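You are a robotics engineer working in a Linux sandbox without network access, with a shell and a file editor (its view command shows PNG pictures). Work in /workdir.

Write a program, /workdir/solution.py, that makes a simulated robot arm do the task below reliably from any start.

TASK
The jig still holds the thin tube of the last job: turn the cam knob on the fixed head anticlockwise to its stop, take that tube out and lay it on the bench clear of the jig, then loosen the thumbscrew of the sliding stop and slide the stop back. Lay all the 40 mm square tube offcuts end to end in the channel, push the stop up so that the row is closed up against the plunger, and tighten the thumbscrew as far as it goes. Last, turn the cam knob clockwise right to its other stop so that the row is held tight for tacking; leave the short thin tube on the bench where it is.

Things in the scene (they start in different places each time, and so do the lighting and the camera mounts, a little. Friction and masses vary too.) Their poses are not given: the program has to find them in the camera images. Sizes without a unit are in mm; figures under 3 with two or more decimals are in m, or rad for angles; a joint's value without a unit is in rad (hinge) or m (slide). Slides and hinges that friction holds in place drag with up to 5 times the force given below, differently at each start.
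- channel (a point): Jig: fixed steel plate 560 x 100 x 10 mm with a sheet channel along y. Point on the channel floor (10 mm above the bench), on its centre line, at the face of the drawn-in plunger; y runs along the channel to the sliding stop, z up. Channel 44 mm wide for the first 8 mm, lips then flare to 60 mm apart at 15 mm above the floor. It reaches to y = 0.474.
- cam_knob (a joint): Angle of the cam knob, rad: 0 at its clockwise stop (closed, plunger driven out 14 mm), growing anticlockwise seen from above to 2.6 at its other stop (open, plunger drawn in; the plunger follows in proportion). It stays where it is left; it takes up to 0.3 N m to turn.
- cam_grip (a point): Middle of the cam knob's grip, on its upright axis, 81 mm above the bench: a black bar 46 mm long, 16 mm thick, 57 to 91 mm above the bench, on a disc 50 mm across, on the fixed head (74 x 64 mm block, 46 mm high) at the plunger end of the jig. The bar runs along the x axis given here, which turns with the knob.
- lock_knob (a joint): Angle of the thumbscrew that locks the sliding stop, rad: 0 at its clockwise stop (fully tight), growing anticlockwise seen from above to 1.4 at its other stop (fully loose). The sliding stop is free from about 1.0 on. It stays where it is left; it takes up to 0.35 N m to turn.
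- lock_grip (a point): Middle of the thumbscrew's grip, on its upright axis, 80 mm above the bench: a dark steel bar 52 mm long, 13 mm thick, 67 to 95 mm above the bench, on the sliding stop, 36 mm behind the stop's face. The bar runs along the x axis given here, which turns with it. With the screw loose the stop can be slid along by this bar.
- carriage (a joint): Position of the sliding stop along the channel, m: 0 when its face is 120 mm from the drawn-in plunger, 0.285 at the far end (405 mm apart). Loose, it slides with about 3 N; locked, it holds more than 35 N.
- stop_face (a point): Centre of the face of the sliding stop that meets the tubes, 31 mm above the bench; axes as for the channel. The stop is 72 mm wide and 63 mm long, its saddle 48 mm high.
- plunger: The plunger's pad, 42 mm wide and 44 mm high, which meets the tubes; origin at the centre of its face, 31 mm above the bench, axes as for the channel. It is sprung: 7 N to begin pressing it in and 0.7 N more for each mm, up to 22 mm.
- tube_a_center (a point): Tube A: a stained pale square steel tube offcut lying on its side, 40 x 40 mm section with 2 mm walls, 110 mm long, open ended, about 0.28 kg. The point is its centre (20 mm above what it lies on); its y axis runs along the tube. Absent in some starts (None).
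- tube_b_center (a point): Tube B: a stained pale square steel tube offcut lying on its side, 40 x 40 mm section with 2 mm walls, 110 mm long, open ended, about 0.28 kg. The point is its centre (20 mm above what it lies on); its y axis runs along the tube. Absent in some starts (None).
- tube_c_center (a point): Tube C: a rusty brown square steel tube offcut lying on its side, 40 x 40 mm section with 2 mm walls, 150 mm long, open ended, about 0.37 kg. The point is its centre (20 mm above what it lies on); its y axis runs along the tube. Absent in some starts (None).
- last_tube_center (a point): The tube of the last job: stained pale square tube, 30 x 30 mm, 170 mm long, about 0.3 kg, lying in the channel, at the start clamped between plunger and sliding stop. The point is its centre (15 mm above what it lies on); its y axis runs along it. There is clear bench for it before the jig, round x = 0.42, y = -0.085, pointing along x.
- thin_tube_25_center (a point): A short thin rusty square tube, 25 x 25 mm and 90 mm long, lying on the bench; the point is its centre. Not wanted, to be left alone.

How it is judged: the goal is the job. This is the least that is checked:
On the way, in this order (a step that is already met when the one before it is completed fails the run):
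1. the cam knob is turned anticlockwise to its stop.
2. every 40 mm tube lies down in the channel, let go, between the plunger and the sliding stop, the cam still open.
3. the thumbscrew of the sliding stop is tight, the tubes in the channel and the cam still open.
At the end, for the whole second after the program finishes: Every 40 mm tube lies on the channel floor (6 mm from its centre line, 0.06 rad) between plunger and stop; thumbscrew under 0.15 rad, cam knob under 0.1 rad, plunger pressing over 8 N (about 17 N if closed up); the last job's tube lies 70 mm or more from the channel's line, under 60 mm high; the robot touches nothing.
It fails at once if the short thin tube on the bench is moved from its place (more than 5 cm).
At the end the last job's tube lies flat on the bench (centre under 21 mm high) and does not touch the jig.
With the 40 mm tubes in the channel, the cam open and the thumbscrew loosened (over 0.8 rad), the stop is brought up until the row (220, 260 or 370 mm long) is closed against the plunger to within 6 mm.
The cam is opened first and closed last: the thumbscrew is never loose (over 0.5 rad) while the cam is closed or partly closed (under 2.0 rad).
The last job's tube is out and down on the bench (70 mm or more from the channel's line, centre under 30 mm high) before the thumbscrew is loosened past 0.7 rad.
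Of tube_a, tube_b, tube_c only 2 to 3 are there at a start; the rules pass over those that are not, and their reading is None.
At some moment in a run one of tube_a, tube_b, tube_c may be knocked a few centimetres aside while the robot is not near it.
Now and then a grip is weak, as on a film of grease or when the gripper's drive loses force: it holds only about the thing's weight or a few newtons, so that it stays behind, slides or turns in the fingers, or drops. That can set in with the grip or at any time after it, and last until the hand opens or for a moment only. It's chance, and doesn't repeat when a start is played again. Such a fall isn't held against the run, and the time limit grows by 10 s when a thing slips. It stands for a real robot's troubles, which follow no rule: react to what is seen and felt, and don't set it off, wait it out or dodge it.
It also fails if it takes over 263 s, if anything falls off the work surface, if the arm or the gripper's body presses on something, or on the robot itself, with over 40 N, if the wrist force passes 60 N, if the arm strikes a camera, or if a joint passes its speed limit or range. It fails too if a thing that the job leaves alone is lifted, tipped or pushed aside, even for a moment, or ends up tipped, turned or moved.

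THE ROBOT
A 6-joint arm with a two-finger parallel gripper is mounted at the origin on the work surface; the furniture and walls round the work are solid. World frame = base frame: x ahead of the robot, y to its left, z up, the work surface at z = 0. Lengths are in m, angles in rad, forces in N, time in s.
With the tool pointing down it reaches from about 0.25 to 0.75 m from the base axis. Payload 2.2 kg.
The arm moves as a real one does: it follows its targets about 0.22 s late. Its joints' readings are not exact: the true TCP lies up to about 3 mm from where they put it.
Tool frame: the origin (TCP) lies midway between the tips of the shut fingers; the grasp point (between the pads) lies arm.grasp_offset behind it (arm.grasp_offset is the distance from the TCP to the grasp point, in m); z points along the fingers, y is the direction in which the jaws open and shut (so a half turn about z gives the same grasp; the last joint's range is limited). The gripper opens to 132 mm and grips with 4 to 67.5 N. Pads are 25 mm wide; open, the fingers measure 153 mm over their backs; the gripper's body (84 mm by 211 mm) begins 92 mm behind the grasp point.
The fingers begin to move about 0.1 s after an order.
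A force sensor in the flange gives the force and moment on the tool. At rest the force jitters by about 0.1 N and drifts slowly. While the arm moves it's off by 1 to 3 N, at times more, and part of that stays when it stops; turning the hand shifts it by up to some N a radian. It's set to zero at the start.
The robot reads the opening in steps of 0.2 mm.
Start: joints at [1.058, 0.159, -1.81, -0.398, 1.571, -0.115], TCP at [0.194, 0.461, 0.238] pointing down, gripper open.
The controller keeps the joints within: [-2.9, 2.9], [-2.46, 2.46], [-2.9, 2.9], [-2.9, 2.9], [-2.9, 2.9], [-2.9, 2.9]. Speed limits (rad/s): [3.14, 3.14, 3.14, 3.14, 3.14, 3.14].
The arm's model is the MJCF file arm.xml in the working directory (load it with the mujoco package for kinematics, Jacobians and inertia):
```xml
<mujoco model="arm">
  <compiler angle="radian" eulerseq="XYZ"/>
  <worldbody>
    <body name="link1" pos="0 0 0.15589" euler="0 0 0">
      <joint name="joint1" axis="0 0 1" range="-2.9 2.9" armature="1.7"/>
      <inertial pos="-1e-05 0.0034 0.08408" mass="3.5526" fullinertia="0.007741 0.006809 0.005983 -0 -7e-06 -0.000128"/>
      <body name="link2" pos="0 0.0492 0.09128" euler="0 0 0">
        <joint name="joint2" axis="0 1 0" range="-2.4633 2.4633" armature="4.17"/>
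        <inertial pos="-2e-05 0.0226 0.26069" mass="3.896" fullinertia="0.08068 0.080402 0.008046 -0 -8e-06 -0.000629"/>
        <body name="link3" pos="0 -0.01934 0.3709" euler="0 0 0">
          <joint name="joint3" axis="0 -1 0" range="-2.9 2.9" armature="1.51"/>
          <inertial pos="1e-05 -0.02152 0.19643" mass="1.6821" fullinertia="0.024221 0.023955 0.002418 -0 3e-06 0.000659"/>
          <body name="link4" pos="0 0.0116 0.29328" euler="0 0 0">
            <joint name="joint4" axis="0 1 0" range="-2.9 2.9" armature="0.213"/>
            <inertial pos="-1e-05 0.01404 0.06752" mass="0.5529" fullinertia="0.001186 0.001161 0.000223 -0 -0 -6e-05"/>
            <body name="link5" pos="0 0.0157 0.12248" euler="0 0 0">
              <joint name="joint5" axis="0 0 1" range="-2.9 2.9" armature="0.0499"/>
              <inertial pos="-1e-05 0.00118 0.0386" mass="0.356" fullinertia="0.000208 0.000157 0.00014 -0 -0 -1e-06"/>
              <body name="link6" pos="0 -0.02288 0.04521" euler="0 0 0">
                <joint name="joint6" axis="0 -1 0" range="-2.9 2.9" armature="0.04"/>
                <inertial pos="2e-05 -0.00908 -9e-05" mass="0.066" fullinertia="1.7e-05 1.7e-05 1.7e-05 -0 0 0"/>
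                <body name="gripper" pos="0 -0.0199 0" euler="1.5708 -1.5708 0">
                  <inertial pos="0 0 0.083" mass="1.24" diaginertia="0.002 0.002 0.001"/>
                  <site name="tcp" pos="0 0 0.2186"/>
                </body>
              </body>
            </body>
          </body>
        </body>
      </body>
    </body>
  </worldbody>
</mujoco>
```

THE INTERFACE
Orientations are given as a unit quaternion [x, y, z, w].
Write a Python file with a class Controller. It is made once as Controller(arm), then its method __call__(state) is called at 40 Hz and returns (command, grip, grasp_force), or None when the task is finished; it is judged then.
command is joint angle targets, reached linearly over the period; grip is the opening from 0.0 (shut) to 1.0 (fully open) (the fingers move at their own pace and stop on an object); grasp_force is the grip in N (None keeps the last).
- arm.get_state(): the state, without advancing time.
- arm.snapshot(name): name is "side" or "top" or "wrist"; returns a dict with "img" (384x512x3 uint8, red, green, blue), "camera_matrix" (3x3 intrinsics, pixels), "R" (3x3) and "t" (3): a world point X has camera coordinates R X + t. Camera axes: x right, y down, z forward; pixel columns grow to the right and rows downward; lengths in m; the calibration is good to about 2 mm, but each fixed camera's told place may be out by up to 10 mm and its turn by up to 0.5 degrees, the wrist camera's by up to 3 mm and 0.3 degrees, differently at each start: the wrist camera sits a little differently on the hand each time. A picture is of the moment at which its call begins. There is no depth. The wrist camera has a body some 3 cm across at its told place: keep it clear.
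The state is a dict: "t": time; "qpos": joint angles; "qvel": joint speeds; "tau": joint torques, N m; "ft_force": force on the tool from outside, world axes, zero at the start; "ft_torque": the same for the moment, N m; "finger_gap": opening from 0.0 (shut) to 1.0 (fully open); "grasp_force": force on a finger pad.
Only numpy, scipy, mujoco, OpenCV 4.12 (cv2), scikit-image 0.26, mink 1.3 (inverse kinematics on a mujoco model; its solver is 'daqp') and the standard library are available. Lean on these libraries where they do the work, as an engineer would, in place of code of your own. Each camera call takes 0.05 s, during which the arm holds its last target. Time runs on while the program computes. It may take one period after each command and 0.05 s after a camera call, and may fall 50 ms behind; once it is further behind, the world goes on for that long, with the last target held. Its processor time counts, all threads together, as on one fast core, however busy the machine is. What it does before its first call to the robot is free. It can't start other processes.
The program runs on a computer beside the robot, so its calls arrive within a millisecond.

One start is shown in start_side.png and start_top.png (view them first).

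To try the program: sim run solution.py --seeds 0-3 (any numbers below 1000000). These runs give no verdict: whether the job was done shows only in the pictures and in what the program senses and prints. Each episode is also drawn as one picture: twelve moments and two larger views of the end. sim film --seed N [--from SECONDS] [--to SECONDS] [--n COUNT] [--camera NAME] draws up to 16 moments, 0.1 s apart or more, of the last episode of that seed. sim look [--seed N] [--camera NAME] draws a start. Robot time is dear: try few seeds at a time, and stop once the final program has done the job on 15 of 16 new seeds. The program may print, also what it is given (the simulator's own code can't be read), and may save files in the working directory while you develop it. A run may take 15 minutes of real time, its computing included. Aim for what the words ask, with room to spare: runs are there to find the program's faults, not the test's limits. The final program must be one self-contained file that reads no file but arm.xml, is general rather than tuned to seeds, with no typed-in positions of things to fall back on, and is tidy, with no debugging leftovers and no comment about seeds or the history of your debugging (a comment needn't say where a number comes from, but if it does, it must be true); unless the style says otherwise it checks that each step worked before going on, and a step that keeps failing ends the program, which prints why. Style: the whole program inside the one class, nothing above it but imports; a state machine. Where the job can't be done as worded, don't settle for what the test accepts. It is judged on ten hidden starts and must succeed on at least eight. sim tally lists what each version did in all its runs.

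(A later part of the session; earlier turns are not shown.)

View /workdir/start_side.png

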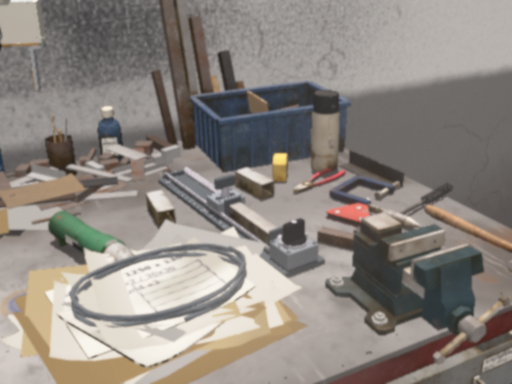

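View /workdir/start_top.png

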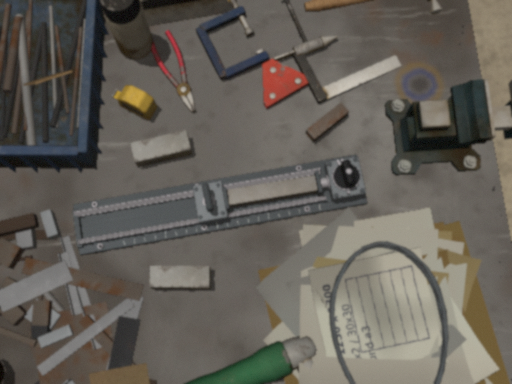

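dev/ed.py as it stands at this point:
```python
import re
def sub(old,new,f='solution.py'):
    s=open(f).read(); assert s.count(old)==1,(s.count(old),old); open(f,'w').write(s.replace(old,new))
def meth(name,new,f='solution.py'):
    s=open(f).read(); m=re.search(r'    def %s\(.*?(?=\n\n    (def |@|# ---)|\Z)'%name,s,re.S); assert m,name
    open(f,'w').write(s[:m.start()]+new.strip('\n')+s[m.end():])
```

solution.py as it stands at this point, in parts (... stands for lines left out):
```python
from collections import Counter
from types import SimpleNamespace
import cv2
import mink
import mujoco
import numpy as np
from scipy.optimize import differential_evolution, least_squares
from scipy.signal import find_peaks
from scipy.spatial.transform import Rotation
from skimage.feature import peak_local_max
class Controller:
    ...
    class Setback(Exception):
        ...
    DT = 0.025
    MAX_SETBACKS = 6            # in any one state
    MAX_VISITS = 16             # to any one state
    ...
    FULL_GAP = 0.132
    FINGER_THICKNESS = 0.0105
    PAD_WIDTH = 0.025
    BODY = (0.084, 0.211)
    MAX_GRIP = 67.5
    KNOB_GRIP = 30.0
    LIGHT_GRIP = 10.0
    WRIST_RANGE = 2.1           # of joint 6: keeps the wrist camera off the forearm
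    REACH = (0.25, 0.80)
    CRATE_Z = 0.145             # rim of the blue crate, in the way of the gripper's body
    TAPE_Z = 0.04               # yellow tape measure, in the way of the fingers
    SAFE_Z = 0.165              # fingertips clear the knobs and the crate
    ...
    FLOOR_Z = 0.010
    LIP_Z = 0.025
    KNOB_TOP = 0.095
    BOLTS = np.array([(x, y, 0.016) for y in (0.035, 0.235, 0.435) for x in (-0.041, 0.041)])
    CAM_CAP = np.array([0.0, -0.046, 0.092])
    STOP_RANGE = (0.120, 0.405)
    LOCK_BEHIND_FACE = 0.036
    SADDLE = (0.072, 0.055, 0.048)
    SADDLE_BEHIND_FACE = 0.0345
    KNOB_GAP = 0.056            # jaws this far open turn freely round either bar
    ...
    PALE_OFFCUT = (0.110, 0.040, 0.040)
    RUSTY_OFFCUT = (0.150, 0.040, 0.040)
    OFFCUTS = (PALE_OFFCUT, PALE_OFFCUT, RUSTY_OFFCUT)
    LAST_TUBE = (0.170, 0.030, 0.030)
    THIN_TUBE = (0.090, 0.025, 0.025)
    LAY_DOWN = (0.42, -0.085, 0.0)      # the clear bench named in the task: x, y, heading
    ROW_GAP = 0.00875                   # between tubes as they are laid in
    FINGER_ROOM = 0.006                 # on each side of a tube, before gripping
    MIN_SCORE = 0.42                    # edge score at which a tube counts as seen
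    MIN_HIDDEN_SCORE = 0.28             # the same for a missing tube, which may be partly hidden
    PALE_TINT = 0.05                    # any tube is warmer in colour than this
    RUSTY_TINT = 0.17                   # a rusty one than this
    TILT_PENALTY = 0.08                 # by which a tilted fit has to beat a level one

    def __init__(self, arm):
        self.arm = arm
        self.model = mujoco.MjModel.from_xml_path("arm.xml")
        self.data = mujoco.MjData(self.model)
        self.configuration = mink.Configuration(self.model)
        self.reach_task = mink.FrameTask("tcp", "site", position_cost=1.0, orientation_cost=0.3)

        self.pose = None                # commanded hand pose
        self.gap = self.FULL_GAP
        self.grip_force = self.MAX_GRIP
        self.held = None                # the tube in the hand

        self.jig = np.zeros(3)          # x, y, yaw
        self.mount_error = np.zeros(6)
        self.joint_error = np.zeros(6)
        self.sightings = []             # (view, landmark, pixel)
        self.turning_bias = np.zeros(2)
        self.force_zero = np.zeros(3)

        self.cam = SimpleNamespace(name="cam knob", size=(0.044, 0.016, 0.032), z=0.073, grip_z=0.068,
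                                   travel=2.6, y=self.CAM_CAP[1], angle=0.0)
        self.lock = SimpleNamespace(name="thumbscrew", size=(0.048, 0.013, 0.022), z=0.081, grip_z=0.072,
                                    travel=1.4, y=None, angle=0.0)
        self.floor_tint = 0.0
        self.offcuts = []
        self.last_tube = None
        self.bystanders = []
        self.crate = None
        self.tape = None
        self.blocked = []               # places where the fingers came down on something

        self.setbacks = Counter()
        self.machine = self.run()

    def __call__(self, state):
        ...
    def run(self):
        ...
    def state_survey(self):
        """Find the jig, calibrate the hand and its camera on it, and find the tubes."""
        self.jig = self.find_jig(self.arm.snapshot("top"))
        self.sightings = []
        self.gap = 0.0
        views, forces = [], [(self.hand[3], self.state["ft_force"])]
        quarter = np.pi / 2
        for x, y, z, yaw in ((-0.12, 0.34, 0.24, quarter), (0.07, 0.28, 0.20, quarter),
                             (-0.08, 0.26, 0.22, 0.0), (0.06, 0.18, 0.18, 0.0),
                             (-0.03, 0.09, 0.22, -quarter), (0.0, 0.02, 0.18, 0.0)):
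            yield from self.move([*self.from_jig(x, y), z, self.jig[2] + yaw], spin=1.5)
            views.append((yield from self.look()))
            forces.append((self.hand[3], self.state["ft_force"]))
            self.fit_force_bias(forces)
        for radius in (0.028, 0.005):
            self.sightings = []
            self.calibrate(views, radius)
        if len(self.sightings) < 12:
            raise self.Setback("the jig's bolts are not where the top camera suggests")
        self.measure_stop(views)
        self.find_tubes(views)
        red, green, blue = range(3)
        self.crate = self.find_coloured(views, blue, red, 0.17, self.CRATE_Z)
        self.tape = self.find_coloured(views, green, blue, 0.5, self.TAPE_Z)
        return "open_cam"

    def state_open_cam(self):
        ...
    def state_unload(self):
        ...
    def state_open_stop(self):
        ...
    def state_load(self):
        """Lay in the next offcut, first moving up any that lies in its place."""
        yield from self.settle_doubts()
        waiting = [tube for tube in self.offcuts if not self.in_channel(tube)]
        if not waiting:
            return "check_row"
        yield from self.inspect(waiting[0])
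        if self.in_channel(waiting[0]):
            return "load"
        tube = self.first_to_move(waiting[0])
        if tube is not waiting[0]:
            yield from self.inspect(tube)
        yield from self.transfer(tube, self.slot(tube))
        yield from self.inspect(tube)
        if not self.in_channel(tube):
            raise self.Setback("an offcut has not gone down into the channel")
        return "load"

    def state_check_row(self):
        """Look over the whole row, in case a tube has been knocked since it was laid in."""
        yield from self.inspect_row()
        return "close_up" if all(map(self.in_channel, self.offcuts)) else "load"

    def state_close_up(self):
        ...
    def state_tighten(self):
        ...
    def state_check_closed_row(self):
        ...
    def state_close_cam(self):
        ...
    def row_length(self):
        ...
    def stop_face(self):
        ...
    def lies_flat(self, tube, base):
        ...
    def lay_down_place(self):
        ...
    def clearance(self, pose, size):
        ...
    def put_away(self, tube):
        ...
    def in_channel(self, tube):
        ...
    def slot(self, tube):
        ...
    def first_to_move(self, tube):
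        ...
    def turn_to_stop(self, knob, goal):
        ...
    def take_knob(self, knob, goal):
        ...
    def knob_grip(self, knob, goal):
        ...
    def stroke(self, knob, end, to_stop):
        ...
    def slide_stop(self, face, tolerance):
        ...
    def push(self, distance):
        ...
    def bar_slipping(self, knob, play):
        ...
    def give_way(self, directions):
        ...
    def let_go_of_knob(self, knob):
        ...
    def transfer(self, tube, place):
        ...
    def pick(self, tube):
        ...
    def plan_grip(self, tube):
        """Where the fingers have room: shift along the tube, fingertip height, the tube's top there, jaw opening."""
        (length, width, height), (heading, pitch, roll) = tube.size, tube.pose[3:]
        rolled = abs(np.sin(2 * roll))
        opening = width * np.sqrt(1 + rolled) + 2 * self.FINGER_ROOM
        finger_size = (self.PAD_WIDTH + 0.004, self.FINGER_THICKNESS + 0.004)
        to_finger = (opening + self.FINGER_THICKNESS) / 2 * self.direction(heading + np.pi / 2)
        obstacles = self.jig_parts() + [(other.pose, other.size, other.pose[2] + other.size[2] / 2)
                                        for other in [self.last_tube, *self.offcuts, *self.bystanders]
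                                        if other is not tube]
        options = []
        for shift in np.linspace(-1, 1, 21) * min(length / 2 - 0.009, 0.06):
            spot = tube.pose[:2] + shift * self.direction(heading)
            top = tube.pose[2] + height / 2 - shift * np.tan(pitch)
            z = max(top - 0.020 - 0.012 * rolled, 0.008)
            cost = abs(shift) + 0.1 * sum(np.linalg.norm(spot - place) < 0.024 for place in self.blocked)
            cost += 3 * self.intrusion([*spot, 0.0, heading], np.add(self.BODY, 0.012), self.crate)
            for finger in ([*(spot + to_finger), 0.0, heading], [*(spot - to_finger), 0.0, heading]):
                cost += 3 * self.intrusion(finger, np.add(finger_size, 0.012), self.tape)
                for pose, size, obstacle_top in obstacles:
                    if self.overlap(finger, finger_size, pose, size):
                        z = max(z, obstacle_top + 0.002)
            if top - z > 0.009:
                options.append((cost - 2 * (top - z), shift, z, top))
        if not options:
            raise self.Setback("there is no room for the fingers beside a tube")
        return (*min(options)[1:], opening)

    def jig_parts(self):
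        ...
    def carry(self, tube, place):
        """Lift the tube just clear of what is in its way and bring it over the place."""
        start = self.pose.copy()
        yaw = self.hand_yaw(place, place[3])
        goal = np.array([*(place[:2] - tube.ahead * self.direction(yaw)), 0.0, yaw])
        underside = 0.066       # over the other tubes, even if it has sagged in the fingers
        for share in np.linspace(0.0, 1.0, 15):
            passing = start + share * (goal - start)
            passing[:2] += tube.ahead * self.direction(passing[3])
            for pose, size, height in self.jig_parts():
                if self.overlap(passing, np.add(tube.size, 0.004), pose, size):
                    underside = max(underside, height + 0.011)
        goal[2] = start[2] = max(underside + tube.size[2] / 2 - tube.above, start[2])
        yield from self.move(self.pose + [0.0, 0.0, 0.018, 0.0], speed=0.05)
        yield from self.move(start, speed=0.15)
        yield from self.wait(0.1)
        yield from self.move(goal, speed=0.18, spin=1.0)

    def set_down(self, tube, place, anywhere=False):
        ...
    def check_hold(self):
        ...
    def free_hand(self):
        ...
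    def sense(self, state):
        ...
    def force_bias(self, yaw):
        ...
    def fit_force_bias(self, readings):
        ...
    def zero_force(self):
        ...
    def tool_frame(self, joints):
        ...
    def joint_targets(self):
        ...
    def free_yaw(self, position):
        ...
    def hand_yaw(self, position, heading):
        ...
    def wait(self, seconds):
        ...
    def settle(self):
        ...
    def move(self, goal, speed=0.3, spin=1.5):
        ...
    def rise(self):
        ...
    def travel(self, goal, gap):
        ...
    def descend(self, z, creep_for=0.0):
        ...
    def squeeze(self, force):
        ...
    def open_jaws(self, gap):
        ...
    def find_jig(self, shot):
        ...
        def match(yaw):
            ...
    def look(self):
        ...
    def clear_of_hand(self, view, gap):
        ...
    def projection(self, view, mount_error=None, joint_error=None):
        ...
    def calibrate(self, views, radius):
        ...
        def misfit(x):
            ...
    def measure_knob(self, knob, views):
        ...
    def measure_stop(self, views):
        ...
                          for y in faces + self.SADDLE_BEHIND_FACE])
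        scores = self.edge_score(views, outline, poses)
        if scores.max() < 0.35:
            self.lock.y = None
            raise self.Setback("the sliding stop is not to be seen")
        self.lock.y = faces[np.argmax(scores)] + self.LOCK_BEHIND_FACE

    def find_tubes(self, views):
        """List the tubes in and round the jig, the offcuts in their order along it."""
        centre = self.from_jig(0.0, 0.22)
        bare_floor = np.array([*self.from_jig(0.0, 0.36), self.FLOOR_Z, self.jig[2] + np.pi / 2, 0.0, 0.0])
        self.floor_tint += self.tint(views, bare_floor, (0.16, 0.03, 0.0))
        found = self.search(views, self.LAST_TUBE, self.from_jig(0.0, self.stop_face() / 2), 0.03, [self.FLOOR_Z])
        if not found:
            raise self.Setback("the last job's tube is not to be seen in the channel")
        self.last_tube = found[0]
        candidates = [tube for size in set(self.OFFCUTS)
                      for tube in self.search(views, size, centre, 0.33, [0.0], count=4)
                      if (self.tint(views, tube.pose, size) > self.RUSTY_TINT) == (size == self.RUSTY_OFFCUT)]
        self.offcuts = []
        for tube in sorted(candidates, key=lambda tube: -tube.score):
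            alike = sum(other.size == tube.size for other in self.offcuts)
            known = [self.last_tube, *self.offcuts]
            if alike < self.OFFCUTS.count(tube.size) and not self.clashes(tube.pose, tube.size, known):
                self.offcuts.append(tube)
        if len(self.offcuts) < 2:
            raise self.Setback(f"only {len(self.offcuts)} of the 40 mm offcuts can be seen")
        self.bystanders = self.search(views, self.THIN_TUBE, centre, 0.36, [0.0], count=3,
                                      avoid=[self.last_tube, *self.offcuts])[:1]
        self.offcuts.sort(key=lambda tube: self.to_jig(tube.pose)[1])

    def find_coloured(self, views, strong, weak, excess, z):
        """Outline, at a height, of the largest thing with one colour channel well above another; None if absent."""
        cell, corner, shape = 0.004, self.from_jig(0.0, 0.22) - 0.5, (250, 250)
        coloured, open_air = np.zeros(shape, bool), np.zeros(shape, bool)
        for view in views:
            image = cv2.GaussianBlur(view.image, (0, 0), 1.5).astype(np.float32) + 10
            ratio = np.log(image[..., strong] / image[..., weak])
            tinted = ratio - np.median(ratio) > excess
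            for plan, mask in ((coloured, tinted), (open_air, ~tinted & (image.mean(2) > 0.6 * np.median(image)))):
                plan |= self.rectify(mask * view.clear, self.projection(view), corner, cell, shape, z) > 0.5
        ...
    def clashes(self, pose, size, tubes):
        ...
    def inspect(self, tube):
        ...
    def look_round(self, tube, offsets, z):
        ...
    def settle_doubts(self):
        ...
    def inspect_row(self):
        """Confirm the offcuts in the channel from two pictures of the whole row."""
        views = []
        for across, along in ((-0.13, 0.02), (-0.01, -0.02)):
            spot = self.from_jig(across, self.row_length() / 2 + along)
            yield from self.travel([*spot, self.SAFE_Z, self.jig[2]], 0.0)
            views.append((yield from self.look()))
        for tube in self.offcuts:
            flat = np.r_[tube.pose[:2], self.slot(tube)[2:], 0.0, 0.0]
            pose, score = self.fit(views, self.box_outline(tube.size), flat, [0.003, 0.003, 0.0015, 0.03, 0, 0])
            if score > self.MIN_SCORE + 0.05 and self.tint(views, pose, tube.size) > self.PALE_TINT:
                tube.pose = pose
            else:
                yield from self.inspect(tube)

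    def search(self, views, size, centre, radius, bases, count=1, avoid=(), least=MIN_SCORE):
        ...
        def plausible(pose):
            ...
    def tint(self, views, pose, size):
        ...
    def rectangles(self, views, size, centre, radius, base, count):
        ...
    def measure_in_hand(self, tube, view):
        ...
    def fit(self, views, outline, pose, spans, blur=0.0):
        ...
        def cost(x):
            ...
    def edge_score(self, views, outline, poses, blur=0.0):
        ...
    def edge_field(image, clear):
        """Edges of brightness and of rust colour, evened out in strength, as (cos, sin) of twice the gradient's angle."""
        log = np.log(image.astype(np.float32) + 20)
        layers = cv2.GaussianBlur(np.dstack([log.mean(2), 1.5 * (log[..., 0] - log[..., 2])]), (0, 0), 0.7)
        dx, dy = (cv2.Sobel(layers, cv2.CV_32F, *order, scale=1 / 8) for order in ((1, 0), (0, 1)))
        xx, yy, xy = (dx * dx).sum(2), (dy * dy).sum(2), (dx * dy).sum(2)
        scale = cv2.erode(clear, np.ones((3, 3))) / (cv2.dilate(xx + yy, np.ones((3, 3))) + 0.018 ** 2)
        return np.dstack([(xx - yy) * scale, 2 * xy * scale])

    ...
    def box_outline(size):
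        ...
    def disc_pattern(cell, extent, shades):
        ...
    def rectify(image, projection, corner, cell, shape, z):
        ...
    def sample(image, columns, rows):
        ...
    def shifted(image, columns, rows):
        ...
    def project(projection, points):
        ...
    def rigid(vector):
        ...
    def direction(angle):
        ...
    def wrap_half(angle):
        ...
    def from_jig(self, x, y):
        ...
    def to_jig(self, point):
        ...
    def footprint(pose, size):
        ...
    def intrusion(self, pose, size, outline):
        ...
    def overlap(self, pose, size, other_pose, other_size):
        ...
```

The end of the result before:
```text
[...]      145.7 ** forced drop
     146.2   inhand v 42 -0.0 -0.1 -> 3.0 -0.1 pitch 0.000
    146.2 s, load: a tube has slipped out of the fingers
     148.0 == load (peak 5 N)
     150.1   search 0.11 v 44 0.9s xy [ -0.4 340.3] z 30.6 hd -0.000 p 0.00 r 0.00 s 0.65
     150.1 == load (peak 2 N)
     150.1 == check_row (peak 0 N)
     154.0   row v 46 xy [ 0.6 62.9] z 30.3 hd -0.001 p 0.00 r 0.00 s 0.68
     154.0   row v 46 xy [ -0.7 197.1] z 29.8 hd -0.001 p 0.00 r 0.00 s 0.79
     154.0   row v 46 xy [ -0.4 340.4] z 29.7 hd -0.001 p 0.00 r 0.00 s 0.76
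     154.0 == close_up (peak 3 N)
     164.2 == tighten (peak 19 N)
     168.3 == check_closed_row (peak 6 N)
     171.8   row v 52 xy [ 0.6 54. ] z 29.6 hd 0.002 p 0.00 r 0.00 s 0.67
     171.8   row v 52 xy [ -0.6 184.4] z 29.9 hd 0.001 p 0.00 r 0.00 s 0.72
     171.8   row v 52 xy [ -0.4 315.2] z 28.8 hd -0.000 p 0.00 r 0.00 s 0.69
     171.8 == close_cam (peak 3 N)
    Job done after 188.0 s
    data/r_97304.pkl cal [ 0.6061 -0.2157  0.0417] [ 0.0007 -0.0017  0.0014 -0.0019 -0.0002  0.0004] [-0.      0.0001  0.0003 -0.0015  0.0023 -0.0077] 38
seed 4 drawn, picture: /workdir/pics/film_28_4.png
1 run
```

```bash
cd /workdir; python3 - <<'E'
import sys;sys.path.insert(0,'dev')
from ed import *
sub("cost += 3 * self.intrusion(finger, np.add(finger_size, 0.012), self.tape)","cost += 10 * self.intrusion(finger, np.add(finger_size, 0.02), self.tape)")
sub("""        start = self.pose.copy()
        yaw = self.hand_yaw(place, place[3])""","""        start, self.grip_force = self.pose.copy(), self.MAX_GRIP
        yaw = self.hand_yaw(place, place[3])""")
meth('find_tubes','''
    def find_tubes(self, views):
        """List the tubes in and round the jig, the offcuts in their order along it."""
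        bare_floor = np.array([*self.from_jig(0.0, 0.36), self.FLOOR_Z, self.jig[2] + np.pi / 2, 0.0, 0.0])
        self.floor_tint += self.tint(views, bare_floor, (0.16, 0.03, 0.0))
        found = self.search(views, self.LAST_TUBE, self.from_jig(0.0, self.stop_face() / 2), 0.03, [self.FLOOR_Z])
        if not found:
            raise self.Setback("the last job's tube is not to be seen in the channel")
        self.last_tube, self.offcuts = found[0], []
        self.add_offcuts(views, self.MIN_SCORE)
        if len(self.offcuts) < 2:
            raise self.Setback(f"only {len(self.offcuts)} of the 40 mm offcuts can be seen")
        self.offcuts.sort(key=lambda tube: self.to_jig(tube.pose)[1])
        self.bystanders = self.search(views, self.THIN_TUBE, self.from_jig(0.0, 0.22), 0.36, [0.0], count=3,
                                      avoid=[self.last_tube, *self.offcuts])[:1]

    def add_offcuts(self, views, least):
        """Add the offcuts on the bench that are not yet known; returns whether there were any."""
        before = len(self.offcuts)
        candidates = [tube for size in (self.PALE_OFFCUT, self.RUSTY_OFFCUT)
                      for tube in self.search(views, size, self.from_jig(0.0, 0.22), 0.33, [0.0], 4, least=least)
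                      if (self.tint(views, tube.pose, size) > self.RUSTY_TINT) == (size == self.RUSTY_OFFCUT)]
        for tube in sorted(candidates, key=lambda tube: -tube.score):
            alike = sum(other.size == tube.size for other in self.offcuts)
            known = [self.last_tube, *self.offcuts]
            if alike < self.OFFCUTS.count(tube.size) and not self.clashes(tube.pose, tube.size, known):
                self.offcuts.append(tube)
        return len(self.offcuts) > before
''')
sub('''            return "check_row"
        yield from self.inspect(waiting[0])''','''            return "check_bench"
        yield from self.inspect(waiting[0])''')
sub('''    def state_check_row(self):''','''    def state_check_bench(self):
        """Look for an offcut left on the bench: one that was knocked during the survey may have been missed."""
        if len(self.offcuts) < len(self.OFFCUTS):
            views = []
            for x, y in ((0.0, 0.12), (0.07, 0.25), (-0.07, 0.29)):
                yield from self.travel([*self.from_jig(x, y), 0.24, self.jig[2] + np.pi / 2], 0.0)
                views.append((yield from self.look()))
            if self.add_offcuts(views, self.SURE_SCORE):
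                return "open_stop"
        return "check_row"

    def state_check_row(self):''')
sub("if score > self.MIN_SCORE + 0.05 and","if score > self.SURE_SCORE and")
sub("    MIN_HIDDEN_SCORE = 0.28             # the same for a missing tube, which may be partly hidden\n","    SURE_SCORE = 0.48                   # the same where there may well be no tube\n    MIN_HIDDEN_SCORE = 0.28             # the same for a missing tube, which may be partly hidden\n")
sub('''"""Edges of brightness and of rust colour, evened out in strength, as (cos, sin) of twice the gradient's angle."""''','''"""Edges of brightness and colour, evened out in strength, as (cos, sin) of twice the gradient's angle."""''')
sub("""        self.sightings = []
        self.gap = 0.0
""","""        self.gap = 0.0
""")
sub("z, self.jig[2] + yaw], spin=1.5)","z, self.jig[2] + yaw])")
sub("""        self.force_zero = np.zeros(3)

""","""        self.force_zero = np.zeros(3)
        self.torque_zero = 0.0

""")
E
cat > dev/x_miss.txt <<'E'

Inst=Controller
class Controller(Inst):
    def find_tubes(s,v):
        super().find_tubes(v); s.P('** forgetting', s.jp(s.offcuts.pop(WHICH).pose))
E
sed 's/WHICH/1/' dev/x_miss.txt > dev/x_m1.txt; python3 dev/mk.py dev/f_m.py none dev/x_m1.txt; sim run dev/f_m.py --seeds 102,104 > dev/f_m.log & python3 dev/mk.py dev/t.py; sim run dev/t.py --seeds 100 > dev/r3.log; wait; grep -hE "^seed|peaks| s, | s:|done|Giving|Trace|Error|\*\*|== (check_bench|open_stop)|  grip \[-?[1-9]" -A0 dev/f_m.log dev/r3.log | grep -v '^--'; grep -h -A3 "== check_bench" dev/f_m.log dev/r3.log; sed -n 690,1160p solution.py
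```

```text
seed 102: ran (178.64 s, 12.54 s of it while the program computed)
  peaks (forces smoothed over 0.04 s; joint_speed as a share of its limit): {'wrist_N': 26.67, 'joint_speed': 0.56}
      11.4 ** forgetting xy [-118.3  281.6] z 21.4 hd 0.065 p 0.00 r 0.00
      49.5 == open_stop (peak 15 N)
      91.7   grip [-46.   19.7  39.7  52. ]
     107.5 == check_bench (peak 0 N)
     112.0 == open_stop (peak 6 N)
     139.7 == check_bench (peak 0 N)
    Job done after 177.1 s
seed 104: ran (172.79 s, 10.94 s of it while the program computed)
  peaks (forces smoothed over 0.04 s; joint_speed as a share of its limit): {'wrist_N': 17.44, 'joint_speed': 0.56}
      11.3 ** forgetting xy [-150.9  291. ] z 21.2 hd -0.002 p 0.00 r 0.00
      48.7 == open_stop (peak 13 N)
     101.8 == check_bench (peak 0 N)
     106.2 == open_stop (peak 5 N)
     133.5 == check_bench (peak 0 N)
    Job done after 171.2 s
seed 102 drawn, picture: /workdir/pics/film_30_102.png
seed 104 drawn, picture: /workdir/pics/film_30_104.png
seed 100: ran (149.52 s, 10.5 s of it while the program computed)
  peaks (forces smoothed over 0.04 s; joint_speed as a share of its limit): {'wrist_N': 22.95, 'joint_speed': 0.56}
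      49.5 == open_stop (peak 14 N)
      90.2   grip [-24.   19.6  39.6  52. ]
     105.1 == check_bench (peak 0 N)
    Job done after 148.0 s
seed 100 drawn, picture: /workdir/pics/film_31_100.png
     107.5 == check_bench (peak 0 N)
     112.0   search 0.11 v 33 0.6s xy [-118.8  281.7] z 19.2 hd 0.061 p 0.00 r 0.00 s 0.65
     112.0   search 0.15 v 33 0.7s 
     112.0 == open_stop (peak 6 N)
--
     139.7 == check_bench (peak 0 N)
     139.7 == check_row (peak 0 N)
     143.6   row v 43 xy [ 1.  83.3] z 31.0 hd 0.001 p 0.00 r 0.00 s 0.75
     143.6   row v 43 xy [  1.6 223.4] z 30.9 hd -0.001 p 0.00 r 0.00 s 0.70
--
     101.8 == check_bench (peak 0 N)
     106.2   search 0.11 v 31 0.6s xy [-104.5  273.5] z 19.6 hd -0.002 p 0.00 r 0.00 s 0.62
     106.2   search 0.15 v 31 0.7s xy [-1.1 86.2] z 18.5 hd -0.016 p 0.00 r 0.00 s 0.54
     106.2 == open_stop (peak 5 N)
--
     133.5 == check_bench (peak 0 N)
     133.5 == check_row (peak 0 N)
     137.4   row v 41 xy [ 0.9 82.7] z 30.6 hd 0.004 p 0.00 r 0.00 s 0.76
     137.4   row v 41 xy [  0.9 221.9] z 30.9 hd -0.001 p 0.00 r 0.00 s 0.75
--
     105.1 == check_bench (peak 0 N)
     109.5   search 0.11 v 33 0.7s 
     109.5   search 0.15 v 33 0.7s xy [  0.8 200.1] z 21.5 hd -0.007 p 0.00 r 0.00 s 0.50
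     109.5 == check_row (peak 5 N)
    def squeeze(self, force):
        """Close the jaws lightly, let the hand centre itself, then grip; returns the gap."""
        self.zero_force()
        self.gap, self.grip_force = 0.0, self.LIGHT_GRIP
        yield from self.wait(0.2)
        gaps = []
        for _ in range(round(2.0 / self.DT)):
            gaps.append(self.finger_gap)
            pushed = np.linalg.norm(self.force)
            if len(gaps) > 4 and abs(gaps[-5] - gaps[-1]) < 0.0003 and pushed < 15.0:
                if self.grip_force >= force:
                    break
                self.grip_force = min(self.grip_force + 6.0, force)
            if pushed > 35.0:
                raise self.Setback("the fingers closed off centre on something that won't move")
            self.give_way(np.diag([2.0, 2.0, 1.0]))
            yield
        self.grip_force = force
        yield from self.wait(0.1)
        return self.finger_gap

    def open_jaws(self, gap):
        self.gap = gap
        for _ in range(round(1.0 / self.DT)):
            if self.finger_gap > gap - 0.002:
                return
            yield

    # ------------------------------------------------------------------ finding things

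    def find_jig(self, shot):
        """Rough jig pose from the top camera, by matching a sketch of the loaded jig at every yaw."""
        cell, size = 0.004, 300
        x, y = np.meshgrid(np.arange(-64, 65) / 1000, np.arange(-96, 497) / 1000)
        sketch = np.zeros(x.shape, np.float32)
        for inner, outer, start, end, shade in ((0.0, 0.050, -0.082, 0.478, -0.3),      # plate
                                                (0.022, 0.031, 0.0, 0.474, 0.15),       # lips
                                                (0.0, 0.037, -0.077, -0.013, 0.15),     # head
                                                (0.0, 0.015, 0.014, 0.183, 0.4),        # last job's tube
                                                (0.0, 0.036, 0.191, 0.246, 0.1)):       # stop
            sketch[(inner <= abs(x)) & (abs(x) <= outer) & (start < y) & (y < end)] = shade
        sketch[np.hypot(x, y - self.cam.y) < 0.025] = -0.9
        sketch = (cv2.GaussianBlur(sketch, (0, 0), 3.0) - cv2.GaussianBlur(sketch, (0, 0), 26.0))[::4, ::4]

        log = np.log(shot["img"].mean(2, dtype=np.float32) + 20)
        log = cv2.GaussianBlur(log, (0, 0), 0.7) - cv2.GaussianBlur(log, (0, 0), 14.0)
        grain = np.float32(0.05 * (-1.0) ** np.indices((size, size)).sum(0))    # so that blank areas match nothing
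        projection = shot["camera_matrix"] @ np.c_[shot["R"], shot["t"]]
        middle = np.linalg.solve(projection[:, [0, 1, 3]], [*shot["camera_matrix"][:2, 2], 1.0])

        def match(yaw):
            frame = self.rigid([*(middle[:2] / middle[2]), 0.0, 0.0, 0.0, yaw])
            corner = np.full(2, -size * cell / 2)
            plan = self.rectify(log, projection @ frame, corner, cell, (size, size), 0.025)
            scores = cv2.matchTemplate(plan + grain, sketch, cv2.TM_CCOEFF_NORMED)
            _, score, _, spot = cv2.minMaxLoc(scores)
            origin = frame @ [*(corner + cell * np.array(spot) - [x[0, 0], y[0, 0]]), 0.0, 1.0]
            return score, origin[0], origin[1], yaw

        rough = max(map(match, np.radians(np.arange(-180, 180, 3))))[3]
        score, *pose = max(map(match, rough + np.radians(np.arange(-2.5, 2.6, 0.5))))
        if score < 0.42:
            raise self.Setback("the top camera does not show the jig")
        return np.array(pose)

    def look(self):
        """Take a wrist picture, once the arm has nearly come to rest."""
        yield from self.wait(0.3)
        state = self.arm.get_state()
        shot = self.arm.snapshot("wrist")
        yield
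        told = np.r_[np.c_[shot["R"], shot["t"]], [[0, 0, 0, 1]]]
        view = SimpleNamespace(image=shot["img"], matrix=shot["camera_matrix"], joints=state["qpos"].copy(),
                               mount=told @ self.tool_frame(state["qpos"]))
        view.clear = self.clear_of_hand(view, state["finger_gap"] * self.FULL_GAP)
        view.edges = self.edge_field(view.image, view.clear)
        return view

    def clear_of_hand(self, view, gap):
        """Mask of the pixels that neither the fingers nor the gripper's body hide."""
        parts = [[(x, y, -0.1035) for x in (-0.06, 0.016) for y in (-0.13, 0.13)]]
        for side in (-1, 1):
            parts.append([(x, side * (gap / 2 + out), z) for x in (-0.015, 0.015) for out, z in (
                (-0.002, 0.002), (0.012, 0.002), (-0.002, -0.104), (0.022, -0.104))])
        clear = np.ones(view.image.shape[:2], np.uint8)
        projection = view.matrix @ (self.rigid(self.mount_error) @ view.mount)[:3]
        for corners in parts:
            pixels = self.project(projection, np.array(corners))
            cv2.fillConvexPoly(clear, cv2.convexHull(np.round(pixels).astype(np.int32)), 0)
        return clear.astype(np.float32)

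    def projection(self, view, mount_error=None, joint_error=None):
        """World-to-pixel matrix of a wrist picture."""
        mount_error = self.mount_error if mount_error is None else mount_error
        joint_error = self.joint_error if joint_error is None else joint_error
        tool = self.tool_frame(view.joints + joint_error)
        return view.matrix @ (self.rigid(mount_error) @ view.mount @ np.linalg.inv(tool))[:3]

    def calibrate(self, views, radius):
        """Spot the jig's bolts and the cam's cap, then fit jig pose, camera mount and joint errors to them."""
        cell = 0.0004
        ring = self.disc_pattern(cell, 0.007, {0.0054: 1.0, 0.0026: -0.6})
        cap = self.disc_pattern(cell, 0.007, {0.0045: 1.0})
        reach = round(radius / cell) + len(ring) // 2
        for view in views:
            projection = self.projection(view)
            log = np.log(view.image.mean(2, dtype=np.float32) + 10)
            for landmark, pattern in [(bolt, ring) for bolt in self.BOLTS] + [(self.CAM_CAP, cap)]:
                corner = self.from_jig(*landmark[:2]) - reach * cell
                patch = self.rectify(log, projection, corner, cell, (2 * reach + 1,) * 2, landmark[2])
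                _, match, _, spot = cv2.minMaxLoc(cv2.matchTemplate(patch, pattern, cv2.TM_CCOEFF_NORMED))
                point = np.array([*(corner + (np.array(spot) + len(ring) // 2) * cell), landmark[2]])
                pixel = self.project(projection, point)
                if match > 0.8 and self.sample(view.clear, *pixel.reshape(2, 1, 1)).item() > 0.99:
                    self.sightings.append((view, landmark, pixel))
        if len(self.sightings) < 6:
            return
        seen = {id(view): view for view, _, _ in self.sightings}
        landmarks, pixels = (np.array([sighting[i] for sighting in self.sightings]) for i in (1, 2))

        def misfit(x):
            cameras = {key: self.projection(view, x[3:9], x[9:]) for key, view in seen.items()}
            points = Rotation.from_euler("z", x[2]).apply(landmarks) + [x[0], x[1], 0.0]
            rays = np.einsum("nij,nj->ni", [cameras[id(view)] for view, _, _ in self.sightings],
                             np.c_[points, np.ones(len(points))])
            return np.r_[(rays[:, :2] / rays[:, 2:] - pixels).ravel() / 0.25,
                         x[3:6] / 0.002, x[6:9] / 0.003, x[9:14] / 0.002, x[14] / 0.01]

        x = np.r_[self.jig, self.mount_error, self.joint_error]
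        x = least_squares(misfit, x, loss="soft_l1", x_scale=0.001, max_nfev=25).x
        self.jig, self.mount_error, self.joint_error = x[:3], x[3:9], x[9:]

    def measure_knob(self, knob, views):
        """Update a knob's angle, and for the thumbscrew its place along the channel."""
        if knob is self.cam:
            self.calibrate(views, 0.004)
        else:
            self.measure_stop(views)
        angles = np.arange(-0.1, knob.travel + 0.1, 0.01)
        poses = np.tile([*self.from_jig(0.0, knob.y), knob.z, 0.0, 0.0, 0.0], (len(angles), 1))
        poses[:, 3] = self.jig[2] + angles
        scores = self.edge_score(views, self.box_outline(knob.size), poses, blur=0.7)
        knob.angle = float(np.clip(angles[np.argmax(scores)], 0.0, knob.travel))

    def measure_stop(self, views):
        """Find the sliding stop along the channel by its saddle's top and the four screws in it."""
        points, tangents, _ = self.box_outline((*self.SADDLE[:2], 0.0))
        points, tangents = points[tangents[:, 1] == 0], tangents[tangents[:, 1] == 0]
        turn = np.linspace(0, 2 * np.pi, 12, endpoint=False)
        circle = np.c_[np.cos(turn), np.sin(turn), 0 * turn]
        for x in (-0.027, 0.027):
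            for y in (-0.021, 0.021):
                points = np.r_[points, [x, y, 0.0] + 0.0038 * circle]
                tangents = np.r_[tangents, np.cross([0, 0, 1], circle)]
        outline = points, tangents, np.tile([0.0, 0.0, 1.0], (len(points), 2, 1))
        faces = np.arange(self.STOP_RANGE[0] - 0.003, self.STOP_RANGE[1] + 0.003, 0.0002)
        poses = np.array([[*self.from_jig(0.0, y), self.SADDLE[2], self.jig[2], 0.0, 0.0]
                          for y in faces + self.SADDLE_BEHIND_FACE])
        scores = self.edge_score(views, outline, poses)
        if scores.max() < 0.35:
            self.lock.y = None
            raise self.Setback("the sliding stop is not to be seen")
        self.lock.y = faces[np.argmax(scores)] + self.LOCK_BEHIND_FACE

    def find_tubes(self, views):
        """List the tubes in and round the jig, the offcuts in their order along it."""
        bare_floor = np.array([*self.from_jig(0.0, 0.36), self.FLOOR_Z, self.jig[2] + np.pi / 2, 0.0, 0.0])
        self.floor_tint += self.tint(views, bare_floor, (0.16, 0.03, 0.0))
        found = self.search(views, self.LAST_TUBE, self.from_jig(0.0, self.stop_face() / 2), 0.03, [self.FLOOR_Z])
        if not found:
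            raise self.Setback("the last job's tube is not to be seen in the channel")
        self.last_tube, self.offcuts = found[0], []
        self.add_offcuts(views, self.MIN_SCORE)
        if len(self.offcuts) < 2:
            raise self.Setback(f"only {len(self.offcuts)} of the 40 mm offcuts can be seen")
        self.offcuts.sort(key=lambda tube: self.to_jig(tube.pose)[1])
        self.bystanders = self.search(views, self.THIN_TUBE, self.from_jig(0.0, 0.22), 0.36, [0.0], count=3,
                                      avoid=[self.last_tube, *self.offcuts])[:1]

    def add_offcuts(self, views, least):
        """Add the offcuts on the bench that are not yet known; returns whether there were any."""
        before = len(self.offcuts)
        candidates = [tube for size in (self.PALE_OFFCUT, self.RUSTY_OFFCUT)
                      for tube in self.search(views, size, self.from_jig(0.0, 0.22), 0.33, [0.0], 4, least=least)
                      if (self.tint(views, tube.pose, size) > self.RUSTY_TINT) == (size == self.RUSTY_OFFCUT)]
        for tube in sorted(candidates, key=lambda tube: -tube.score):
            alike = sum(other.size == tube.size for other in self.offcuts)
            known = [self.last_tube, *self.offcuts]
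            if alike < self.OFFCUTS.count(tube.size) and not self.clashes(tube.pose, tube.size, known):
                self.offcuts.append(tube)
        return len(self.offcuts) > before

    def find_coloured(self, views, strong, weak, excess, z):
        """Outline, at a height, of the largest thing with one colour channel well above another; None if absent."""
        cell, corner, shape = 0.004, self.from_jig(0.0, 0.22) - 0.5, (250, 250)
        coloured, open_air = np.zeros(shape, bool), np.zeros(shape, bool)
        for view in views:
            image = cv2.GaussianBlur(view.image, (0, 0), 1.5).astype(np.float32) + 10
            ratio = np.log(image[..., strong] / image[..., weak])
            tinted = ratio - np.median(ratio) > excess
            for plan, mask in ((coloured, tinted), (open_air, ~tinted & (image.mean(2) > 0.6 * np.median(image)))):
                plan |= self.rectify(mask * view.clear, self.projection(view), corner, cell, shape, z) > 0.5
        solid = cv2.morphologyEx(np.uint8(coloured & ~open_air), cv2.MORPH_OPEN, np.ones((3, 3)))
        contours, _ = cv2.findContours(solid, cv2.RETR_EXTERNAL, cv2.CHAIN_APPROX_SIMPLE)
        if not contours:
            return None
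        return np.float32(corner + cell * cv2.convexHull(max(contours, key=cv2.contourArea))[:, 0])

    def clashes(self, pose, size, tubes):
        """Whether a box seen at a pose is really one of the given tubes."""
        core = (size[0] * 0.5, size[1] * 0.3)
        return any(self.overlap(pose, core, tube.pose, (tube.size[0] * 0.7, tube.size[1] * 0.7))
                   and abs(pose[2] - tube.pose[2]) < 0.018 for tube in tubes)

    def inspect(self, tube):
        """Look at a tube from two sides and update its pose; look again if it has moved, or is not seen."""
        others = [other for other in [self.last_tube, *self.offcuts] if other is not tube]
        bases = [0.0, self.FLOOR_Z, self.LIP_Z, 0.04]
        near = [(-0.06, -0.06), (-0.01, 0.06)]
        centre = tube.pose[:2].copy()
        views = yield from self.look_round(tube, near, self.SAFE_Z)
        found = self.search(views, tube.size, centre, 0.09, bases, count=3, avoid=others)
        if not found:
            views += yield from self.look_round(tube, [(-0.08, -0.10), (0.05, 0.10), (-0.08, 0.05)], 0.24)
            found = self.search(views, tube.size, centre, 0.2, bases, 3, others, self.MIN_HIDDEN_SCORE)
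        if not found:
            raise self.Setback("a tube is not to be seen where it should be")
        tube.pose = found[0].pose
        if np.linalg.norm(tube.pose[:2] - centre) > 0.03:
            views += yield from self.look_round(tube, near, self.SAFE_Z)
            found = self.search(views, tube.size, tube.pose[:2], 0.06, bases, 3, others, self.MIN_HIDDEN_SCORE)
            if not found:
                raise self.Setback("a tube that has moved cannot be made out")
            tube.pose = found[0].pose

    def look_round(self, tube, offsets, z):
        """Pictures with the hand at (along, across) offsets from where a tube is thought to be."""
        yaw, views = self.hand_yaw(tube.pose, tube.pose[3]), []
        spots = [tube.pose[:2] + along * self.direction(yaw) + across * self.direction(yaw + np.pi / 2)
                 for along, across in offsets]
        for spot in sorted(spots, key=lambda spot: np.linalg.norm(spot - self.pose[:2])):
            spot *= np.clip(np.linalg.norm(spot), self.REACH[0] + 0.06, self.REACH[1] - 0.03) / np.linalg.norm(spot)
            yield from self.travel([*spot, z, yaw], 0.0)
            views.append((yield from self.look()))
        return views

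    def settle_doubts(self):
        for tube in self.offcuts:
            if tube.in_doubt:
                tube.in_doubt = False
                yield from self.inspect(tube)

    def inspect_row(self):
        """Confirm the offcuts in the channel from two pictures of the whole row."""
        views = []
        for across, along in ((-0.13, 0.02), (-0.01, -0.02)):
            spot = self.from_jig(across, self.row_length() / 2 + along)
            yield from self.travel([*spot, self.SAFE_Z, self.jig[2]], 0.0)
            views.append((yield from self.look()))
        for tube in self.offcuts:
            flat = np.r_[tube.pose[:2], self.slot(tube)[2:], 0.0, 0.0]
            pose, score = self.fit(views, self.box_outline(tube.size), flat, [0.003, 0.003, 0.0015, 0.03, 0, 0])
            if score > self.SURE_SCORE and self.tint(views, pose, tube.size) > self.PALE_TINT:
                tube.pose = pose
            else:
                yield from self.inspect(tube)

    def search(self, views, size, centre, radius, bases, count=1, avoid=(), least=MIN_SCORE):
        """Tubes of a size near a point, best first: level on a base height or, given several bases, tilted."""

        def plausible(pose):
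            return self.tint(views, pose, size) > self.PALE_TINT and not self.clashes(pose, size, avoid)

        guesses = [guess for base in bases for guess in self.rectangles(views, size, centre, radius, base, 2 * count)]
        guesses = [pose for _, pose in sorted(guesses, key=lambda guess: -guess[0]) if plausible(pose)]
        outline, found = self.box_outline(size), []
        for rank, guess in enumerate(guesses[:max(count, len(bases))]):
            found.append(self.fit(views, outline, guess, [0.004, 0.004, 0.0015, 0.06, 0, 0]))
            if len(bases) > 1 and rank < 3:
                pose, _ = self.fit(views, outline, guess, [0.015, 0.015, 0.018, 0.15, 0.45, 0.7], blur=1.5)
                pose, score = self.fit(views, outline, pose, [0.003, 0.003, 0.005, 0.03, 0.08, 0.15])
                found.append((pose, score - self.TILT_PENALTY))
        return [SimpleNamespace(size=size, pose=pose, score=score, in_doubt=False, on_bench=None)
                for pose, score in sorted(found, key=lambda match: -match[1]) if score > least and plausible(pose)]

    def tint(self, views, pose, size):
        """How much warmer in colour than the channel floor a box's top face is (log of red over blue)."""
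        face = [(x * size[0], y * size[1], size[2] / 2) for x in np.linspace(-0.42, 0.42, 12) for y in (-0.3, 0, 0.3)]
        points = Rotation.from_euler("ZYX", pose[3:]).apply(face)[None] + pose[:3]
        tints = []
        for view in views:
            columns, rows = np.moveaxis(self.project(self.projection(view), points), -1, 0)
            colours = self.sample(view.image, columns, rows)[self.sample(view.clear, columns, rows) > 0.99] + 5.0
            tints.extend(np.log(colours[:, 0] / colours[:, 2]))
        return np.median(tints) - self.floor_tint if tints else 0.0

    def rectangles(self, views, size, centre, radius, base, count):
        """The best (score, pose) matches for a box's top face, all pictures laid over each other at its height."""
        cell = 0.002
        half = round((radius + size[0] / 2) / cell) + 2
        shape, corner = (2 * half + 1,) * 2, centre - half * cell
        field, cover = 0.0, 0.0
        for view in views:
            image, clear = (self.rectify(layer, self.projection(view), corner, cell, shape, base + size[2])
                            for layer in (cv2.GaussianBlur(view.image, (0, 0), 0.7), view.clear))
            field, cover = field + self.edge_field(image, clear), cover + clear
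        field = cv2.GaussianBlur(field / np.maximum(cover, min(len(views), 2))[..., None], (0, 0), 0.6)
        length, width = (round(side / cell) for side in size[:2])
        best, headings = np.full(shape, -1.0, np.float32), np.zeros(shape)
        for heading in np.radians(np.arange(0, 180, 3)):
            turn = cv2.getRotationMatrix2D((half, half), np.degrees(heading), 1.0)
            ends = cv2.warpAffine(field @ np.float32([np.cos(2 * heading), np.sin(2 * heading)]), turn, shape)
            sides, ends = cv2.blur(-ends, (length | 1, 1)), cv2.blur(ends, (1, (width - 2) | 1))
            four = [self.shifted(sides, 0, sign * size[1] / cell / 2) for sign in (-1, 1)]
            four += [self.shifted(ends, sign * size[0] / cell / 2, 0) for sign in (-1, 1)]
            score = cv2.warpAffine(sum(four) / 8 + np.minimum.reduce(four) / 2, turn, shape,
                                   flags=cv2.INTER_LINEAR | cv2.WARP_INVERSE_MAP)
            headings[score > best] = heading
            best = np.maximum(best, score)
        best[np.hypot(*(np.indices(shape) - half)) > radius / cell] = -1.0
        return [(best[row, column], np.array([*(corner + cell * np.array([column, row])), base + size[2] / 2,
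                                              headings[row, column], 0.0, 0.0]))
                for row, column in peak_local_max(best, min_distance=10, num_peaks=count, threshold_abs=0.0)]

    def measure_in_hand(self, tube, view):
        """Update how far the held tube has slid along in the fingers, by the top edge of its near end."""
        points, tangents, normals = self.box_outline(tube.size)
        end = (tangents[:, 1] > 0) & (points[:, 0] > 0) & (points[:, 2] > 0)
        slides = np.arange(-0.03, 0.03, 0.0003)
        poses = np.tile([0.0, 0.0, self.hand[2] + tube.above, self.hand[3], 0.0, 0.0], (len(slides), 1))
        poses[:, :2] = self.hand[:2] + np.outer(tube.ahead + slides, self.direction(self.hand[3]))
        scores = self.edge_score([view], (points[end], tangents[end], normals[end]), poses)
        edges = slides[find_peaks(scores, height=0.35, prominence=0.15)[0]]
        if len(edges):
            tube.ahead += edges[np.argmin(np.abs(edges))]

    # ------------------------------------------------------------------ matching outlines to edges

    def fit(self, views, outline, pose, spans, blur=0.0):
        """The best pose within pose +- spans, and its score."""
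        spans = np.array(spans, float)
        free = spans > 0

        def cost(x):
            poses = np.tile(pose, (x.shape[1], 1))
            poses[:, free] = x.T
            return -self.edge_score(views, outline, poses, blur)

        result = differential_evolution(cost, np.c_[pose - spans, pose + spans][free], popsize=12, maxiter=25,
                                        tol=0.003, polish=False, vectorized=True, updating="deferred", rng=0)
        fitted = pose.copy()
        fitted[free] = result.x
        return fitted, -result.fun

    def edge_score(self, views, outline, poses, blur=0.0):
        """For each pose, how well the outline's visible edges lie on edges in the pictures (1 at best)."""
        points, tangents, normals = outline
        turns = Rotation.from_euler("ZYX", poses[:, 3:]).as_matrix()
        world = points @ turns.transpose(0, 2, 1) + poses[:, None, :3]
        onward = world + 0.001 * tangents @ turns.transpose(0, 2, 1)
        total, seen, most = 0.0, 0.0, 0.0
        for view in views:
            projection = self.projection(view)
            eye = -np.linalg.solve(projection[:, :3], projection[:, 3])
            local_eye = np.einsum("hji,hj->hi", turns, eye - poses[:, :3])
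            facing = np.tensordot(local_eye, normals, (1, 2)) > np.einsum("nj,nfj->nf", points, normals)
            weight = facing.any(2) * np.where(normals[:, :, 2].max(1) > 0, 1.0, 0.4)
            pixels = self.project(projection, world)
            step = self.project(projection, onward) - pixels
            doubled = 2 * np.arctan2(step[..., 1], step[..., 0])
            edges = cv2.GaussianBlur(view.edges, (0, 0), blur) if blur else view.edges
            edges, clear = (self.sample(layer, pixels[..., 0], pixels[..., 1]) for layer in (edges, view.clear))
            total = total - (weight * (edges[..., 0] * np.cos(doubled) + edges[..., 1] * np.sin(doubled))).sum(1)
            seen, most = seen + (weight * clear).sum(1), np.maximum(most, weight.sum(1))
        return total / np.maximum(seen, 0.6 * most * min(len(views), 2))

    @staticmethod
    def edge_field(image, clear):
        """Edges of brightness and colour, evened out in strength, as (cos, sin) of twice the gradient's angle."""
        log = np.log(image.astype(np.float32) + 20)
        layers = cv2.GaussianBlur(np.dstack([log.mean(2), 1.5 * (log[..., 0] - log[..., 2])]), (0, 0), 0.7)
        dx, dy = (cv2.Sobel(layers, cv2.CV_32F, *order, scale=1 / 8) for order in ((1, 0), (0, 1)))
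        xx, yy, xy = (dx * dx).sum(2), (dy * dy).sum(2), (dx * dy).sum(2)
        scale = cv2.erode(clear, np.ones((3, 3))) / (cv2.dilate(xx + yy, np.ones((3, 3))) + 0.018 ** 2)
        return np.dstack([(xx - yy) * scale, 2 * xy * scale])

    @staticmethod
    def box_outline(size):
        """Points on a box's twelve edges, with each one's tangent and the normals of its two faces."""
        axes, half = np.eye(3), np.array(size) / 2
        points, tangents, normals = [], [], []
        for along, first, second in ((0, 1, 2), (1, 0, 2), (2, 0, 1)):
            for a in (-axes[first], axes[first]):
                for b in (-axes[second], axes[second]):
                    for share in np.linspace(-0.85, 0.85, (12, 8, 3)[along]):
                        points.append((share * axes[along] + a + b) * half)
                        tangents.append(axes[along])
                        normals.append((a, b))
        return np.array(points), np.array(tangents), np.array(normals)

    @staticmethod
    def disc_pattern(cell, extent, shades):
        """A template of concentric discs, {radius: shade} from the outside in."""
        steps = np.arange(-round(extent / cell), round(extent / cell) + 1) * cell
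        radii = np.hypot(*np.meshgrid(steps, steps))
        pattern = np.zeros(radii.shape, np.float32)
        for radius, shade in shades.items():
            pattern[radii < radius] = shade
        return cv2.GaussianBlur(pattern, (0, 0), 1.5)

    # ------------------------------------------------------------------ geometry

    @staticmethod
    def rectify(image, projection, corner, cell, shape, z):
        """Resample a picture on a level plane; columns run along world x, rows along world y."""
        grid = np.array([[cell, 0, corner[0]], [0, cell, corner[1]], [0, 0, z], [0, 0, 1]])
        return cv2.warpPerspective(image, projection @ grid, shape, flags=cv2.INTER_LINEAR | cv2.WARP_INVERSE_MAP)

    @staticmethod
    def sample(image, columns, rows):
        return cv2.remap(image, columns.astype(np.float32), rows.astype(np.float32), cv2.INTER_LINEAR)

    @staticmethod
    def shifted(image, columns, rows):
        return cv2.warpAffine(image, np.float32([[1, 0, columns], [0, 1, rows]]), image.shape[::-1])

    @staticmethod
    def project(projection, points):
        rays = points @ projection[:, :3].T + projection[:, 3]
        return rays[..., :2] / np.maximum(rays[..., 2:], 1e-3)

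    @staticmethod
    def rigid(vector):
        frame = np.eye(4)
        frame[:3, :3], frame[:3, 3] = Rotation.from_rotvec(vector[3:]).as_matrix(), vector[:3]
        return frame

    @staticmethod
    def direction(angle):
        return np.array([np.cos(angle), np.sin(angle)])

    @staticmethod
    def wrap_half(angle):
        """An angle modulo half a turn, nearest to zero."""
        return (angle + np.pi / 2) % np.pi - np.pi / 2

    def from_jig(self, x, y):
        return self.jig[:2] + x * self.direction(self.jig[2]) + y * self.direction(self.jig[2] + np.pi / 2)

    def to_jig(self, point):
        offset = np.asarray(point[:2]) - self.jig[:2]
        return np.array([offset @ self.direction(self.jig[2]), offset @ self.direction(self.jig[2] + np.pi / 2)])

    @staticmethod
    def footprint(pose, size):
        return cv2.boxPoints(((pose[0], pose[1]), (size[0], size[1]), np.degrees(pose[3])))

    def intrusion(self, pose, size, outline):
        """Root of the area that a box's footprint shares with a convex outline, which may be None."""
        if outline is None:
            return 0.0
        area, _ = cv2.intersectConvexConvex(1000 * self.footprint(pose, size), 1000 * outline)
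        return np.sqrt(max(area, 0.0)) / 1000

    def overlap(self, pose, size, other_pose, other_size):
        return self.intrusion(pose, size, self.footprint(other_pose, other_size)) > 0
```

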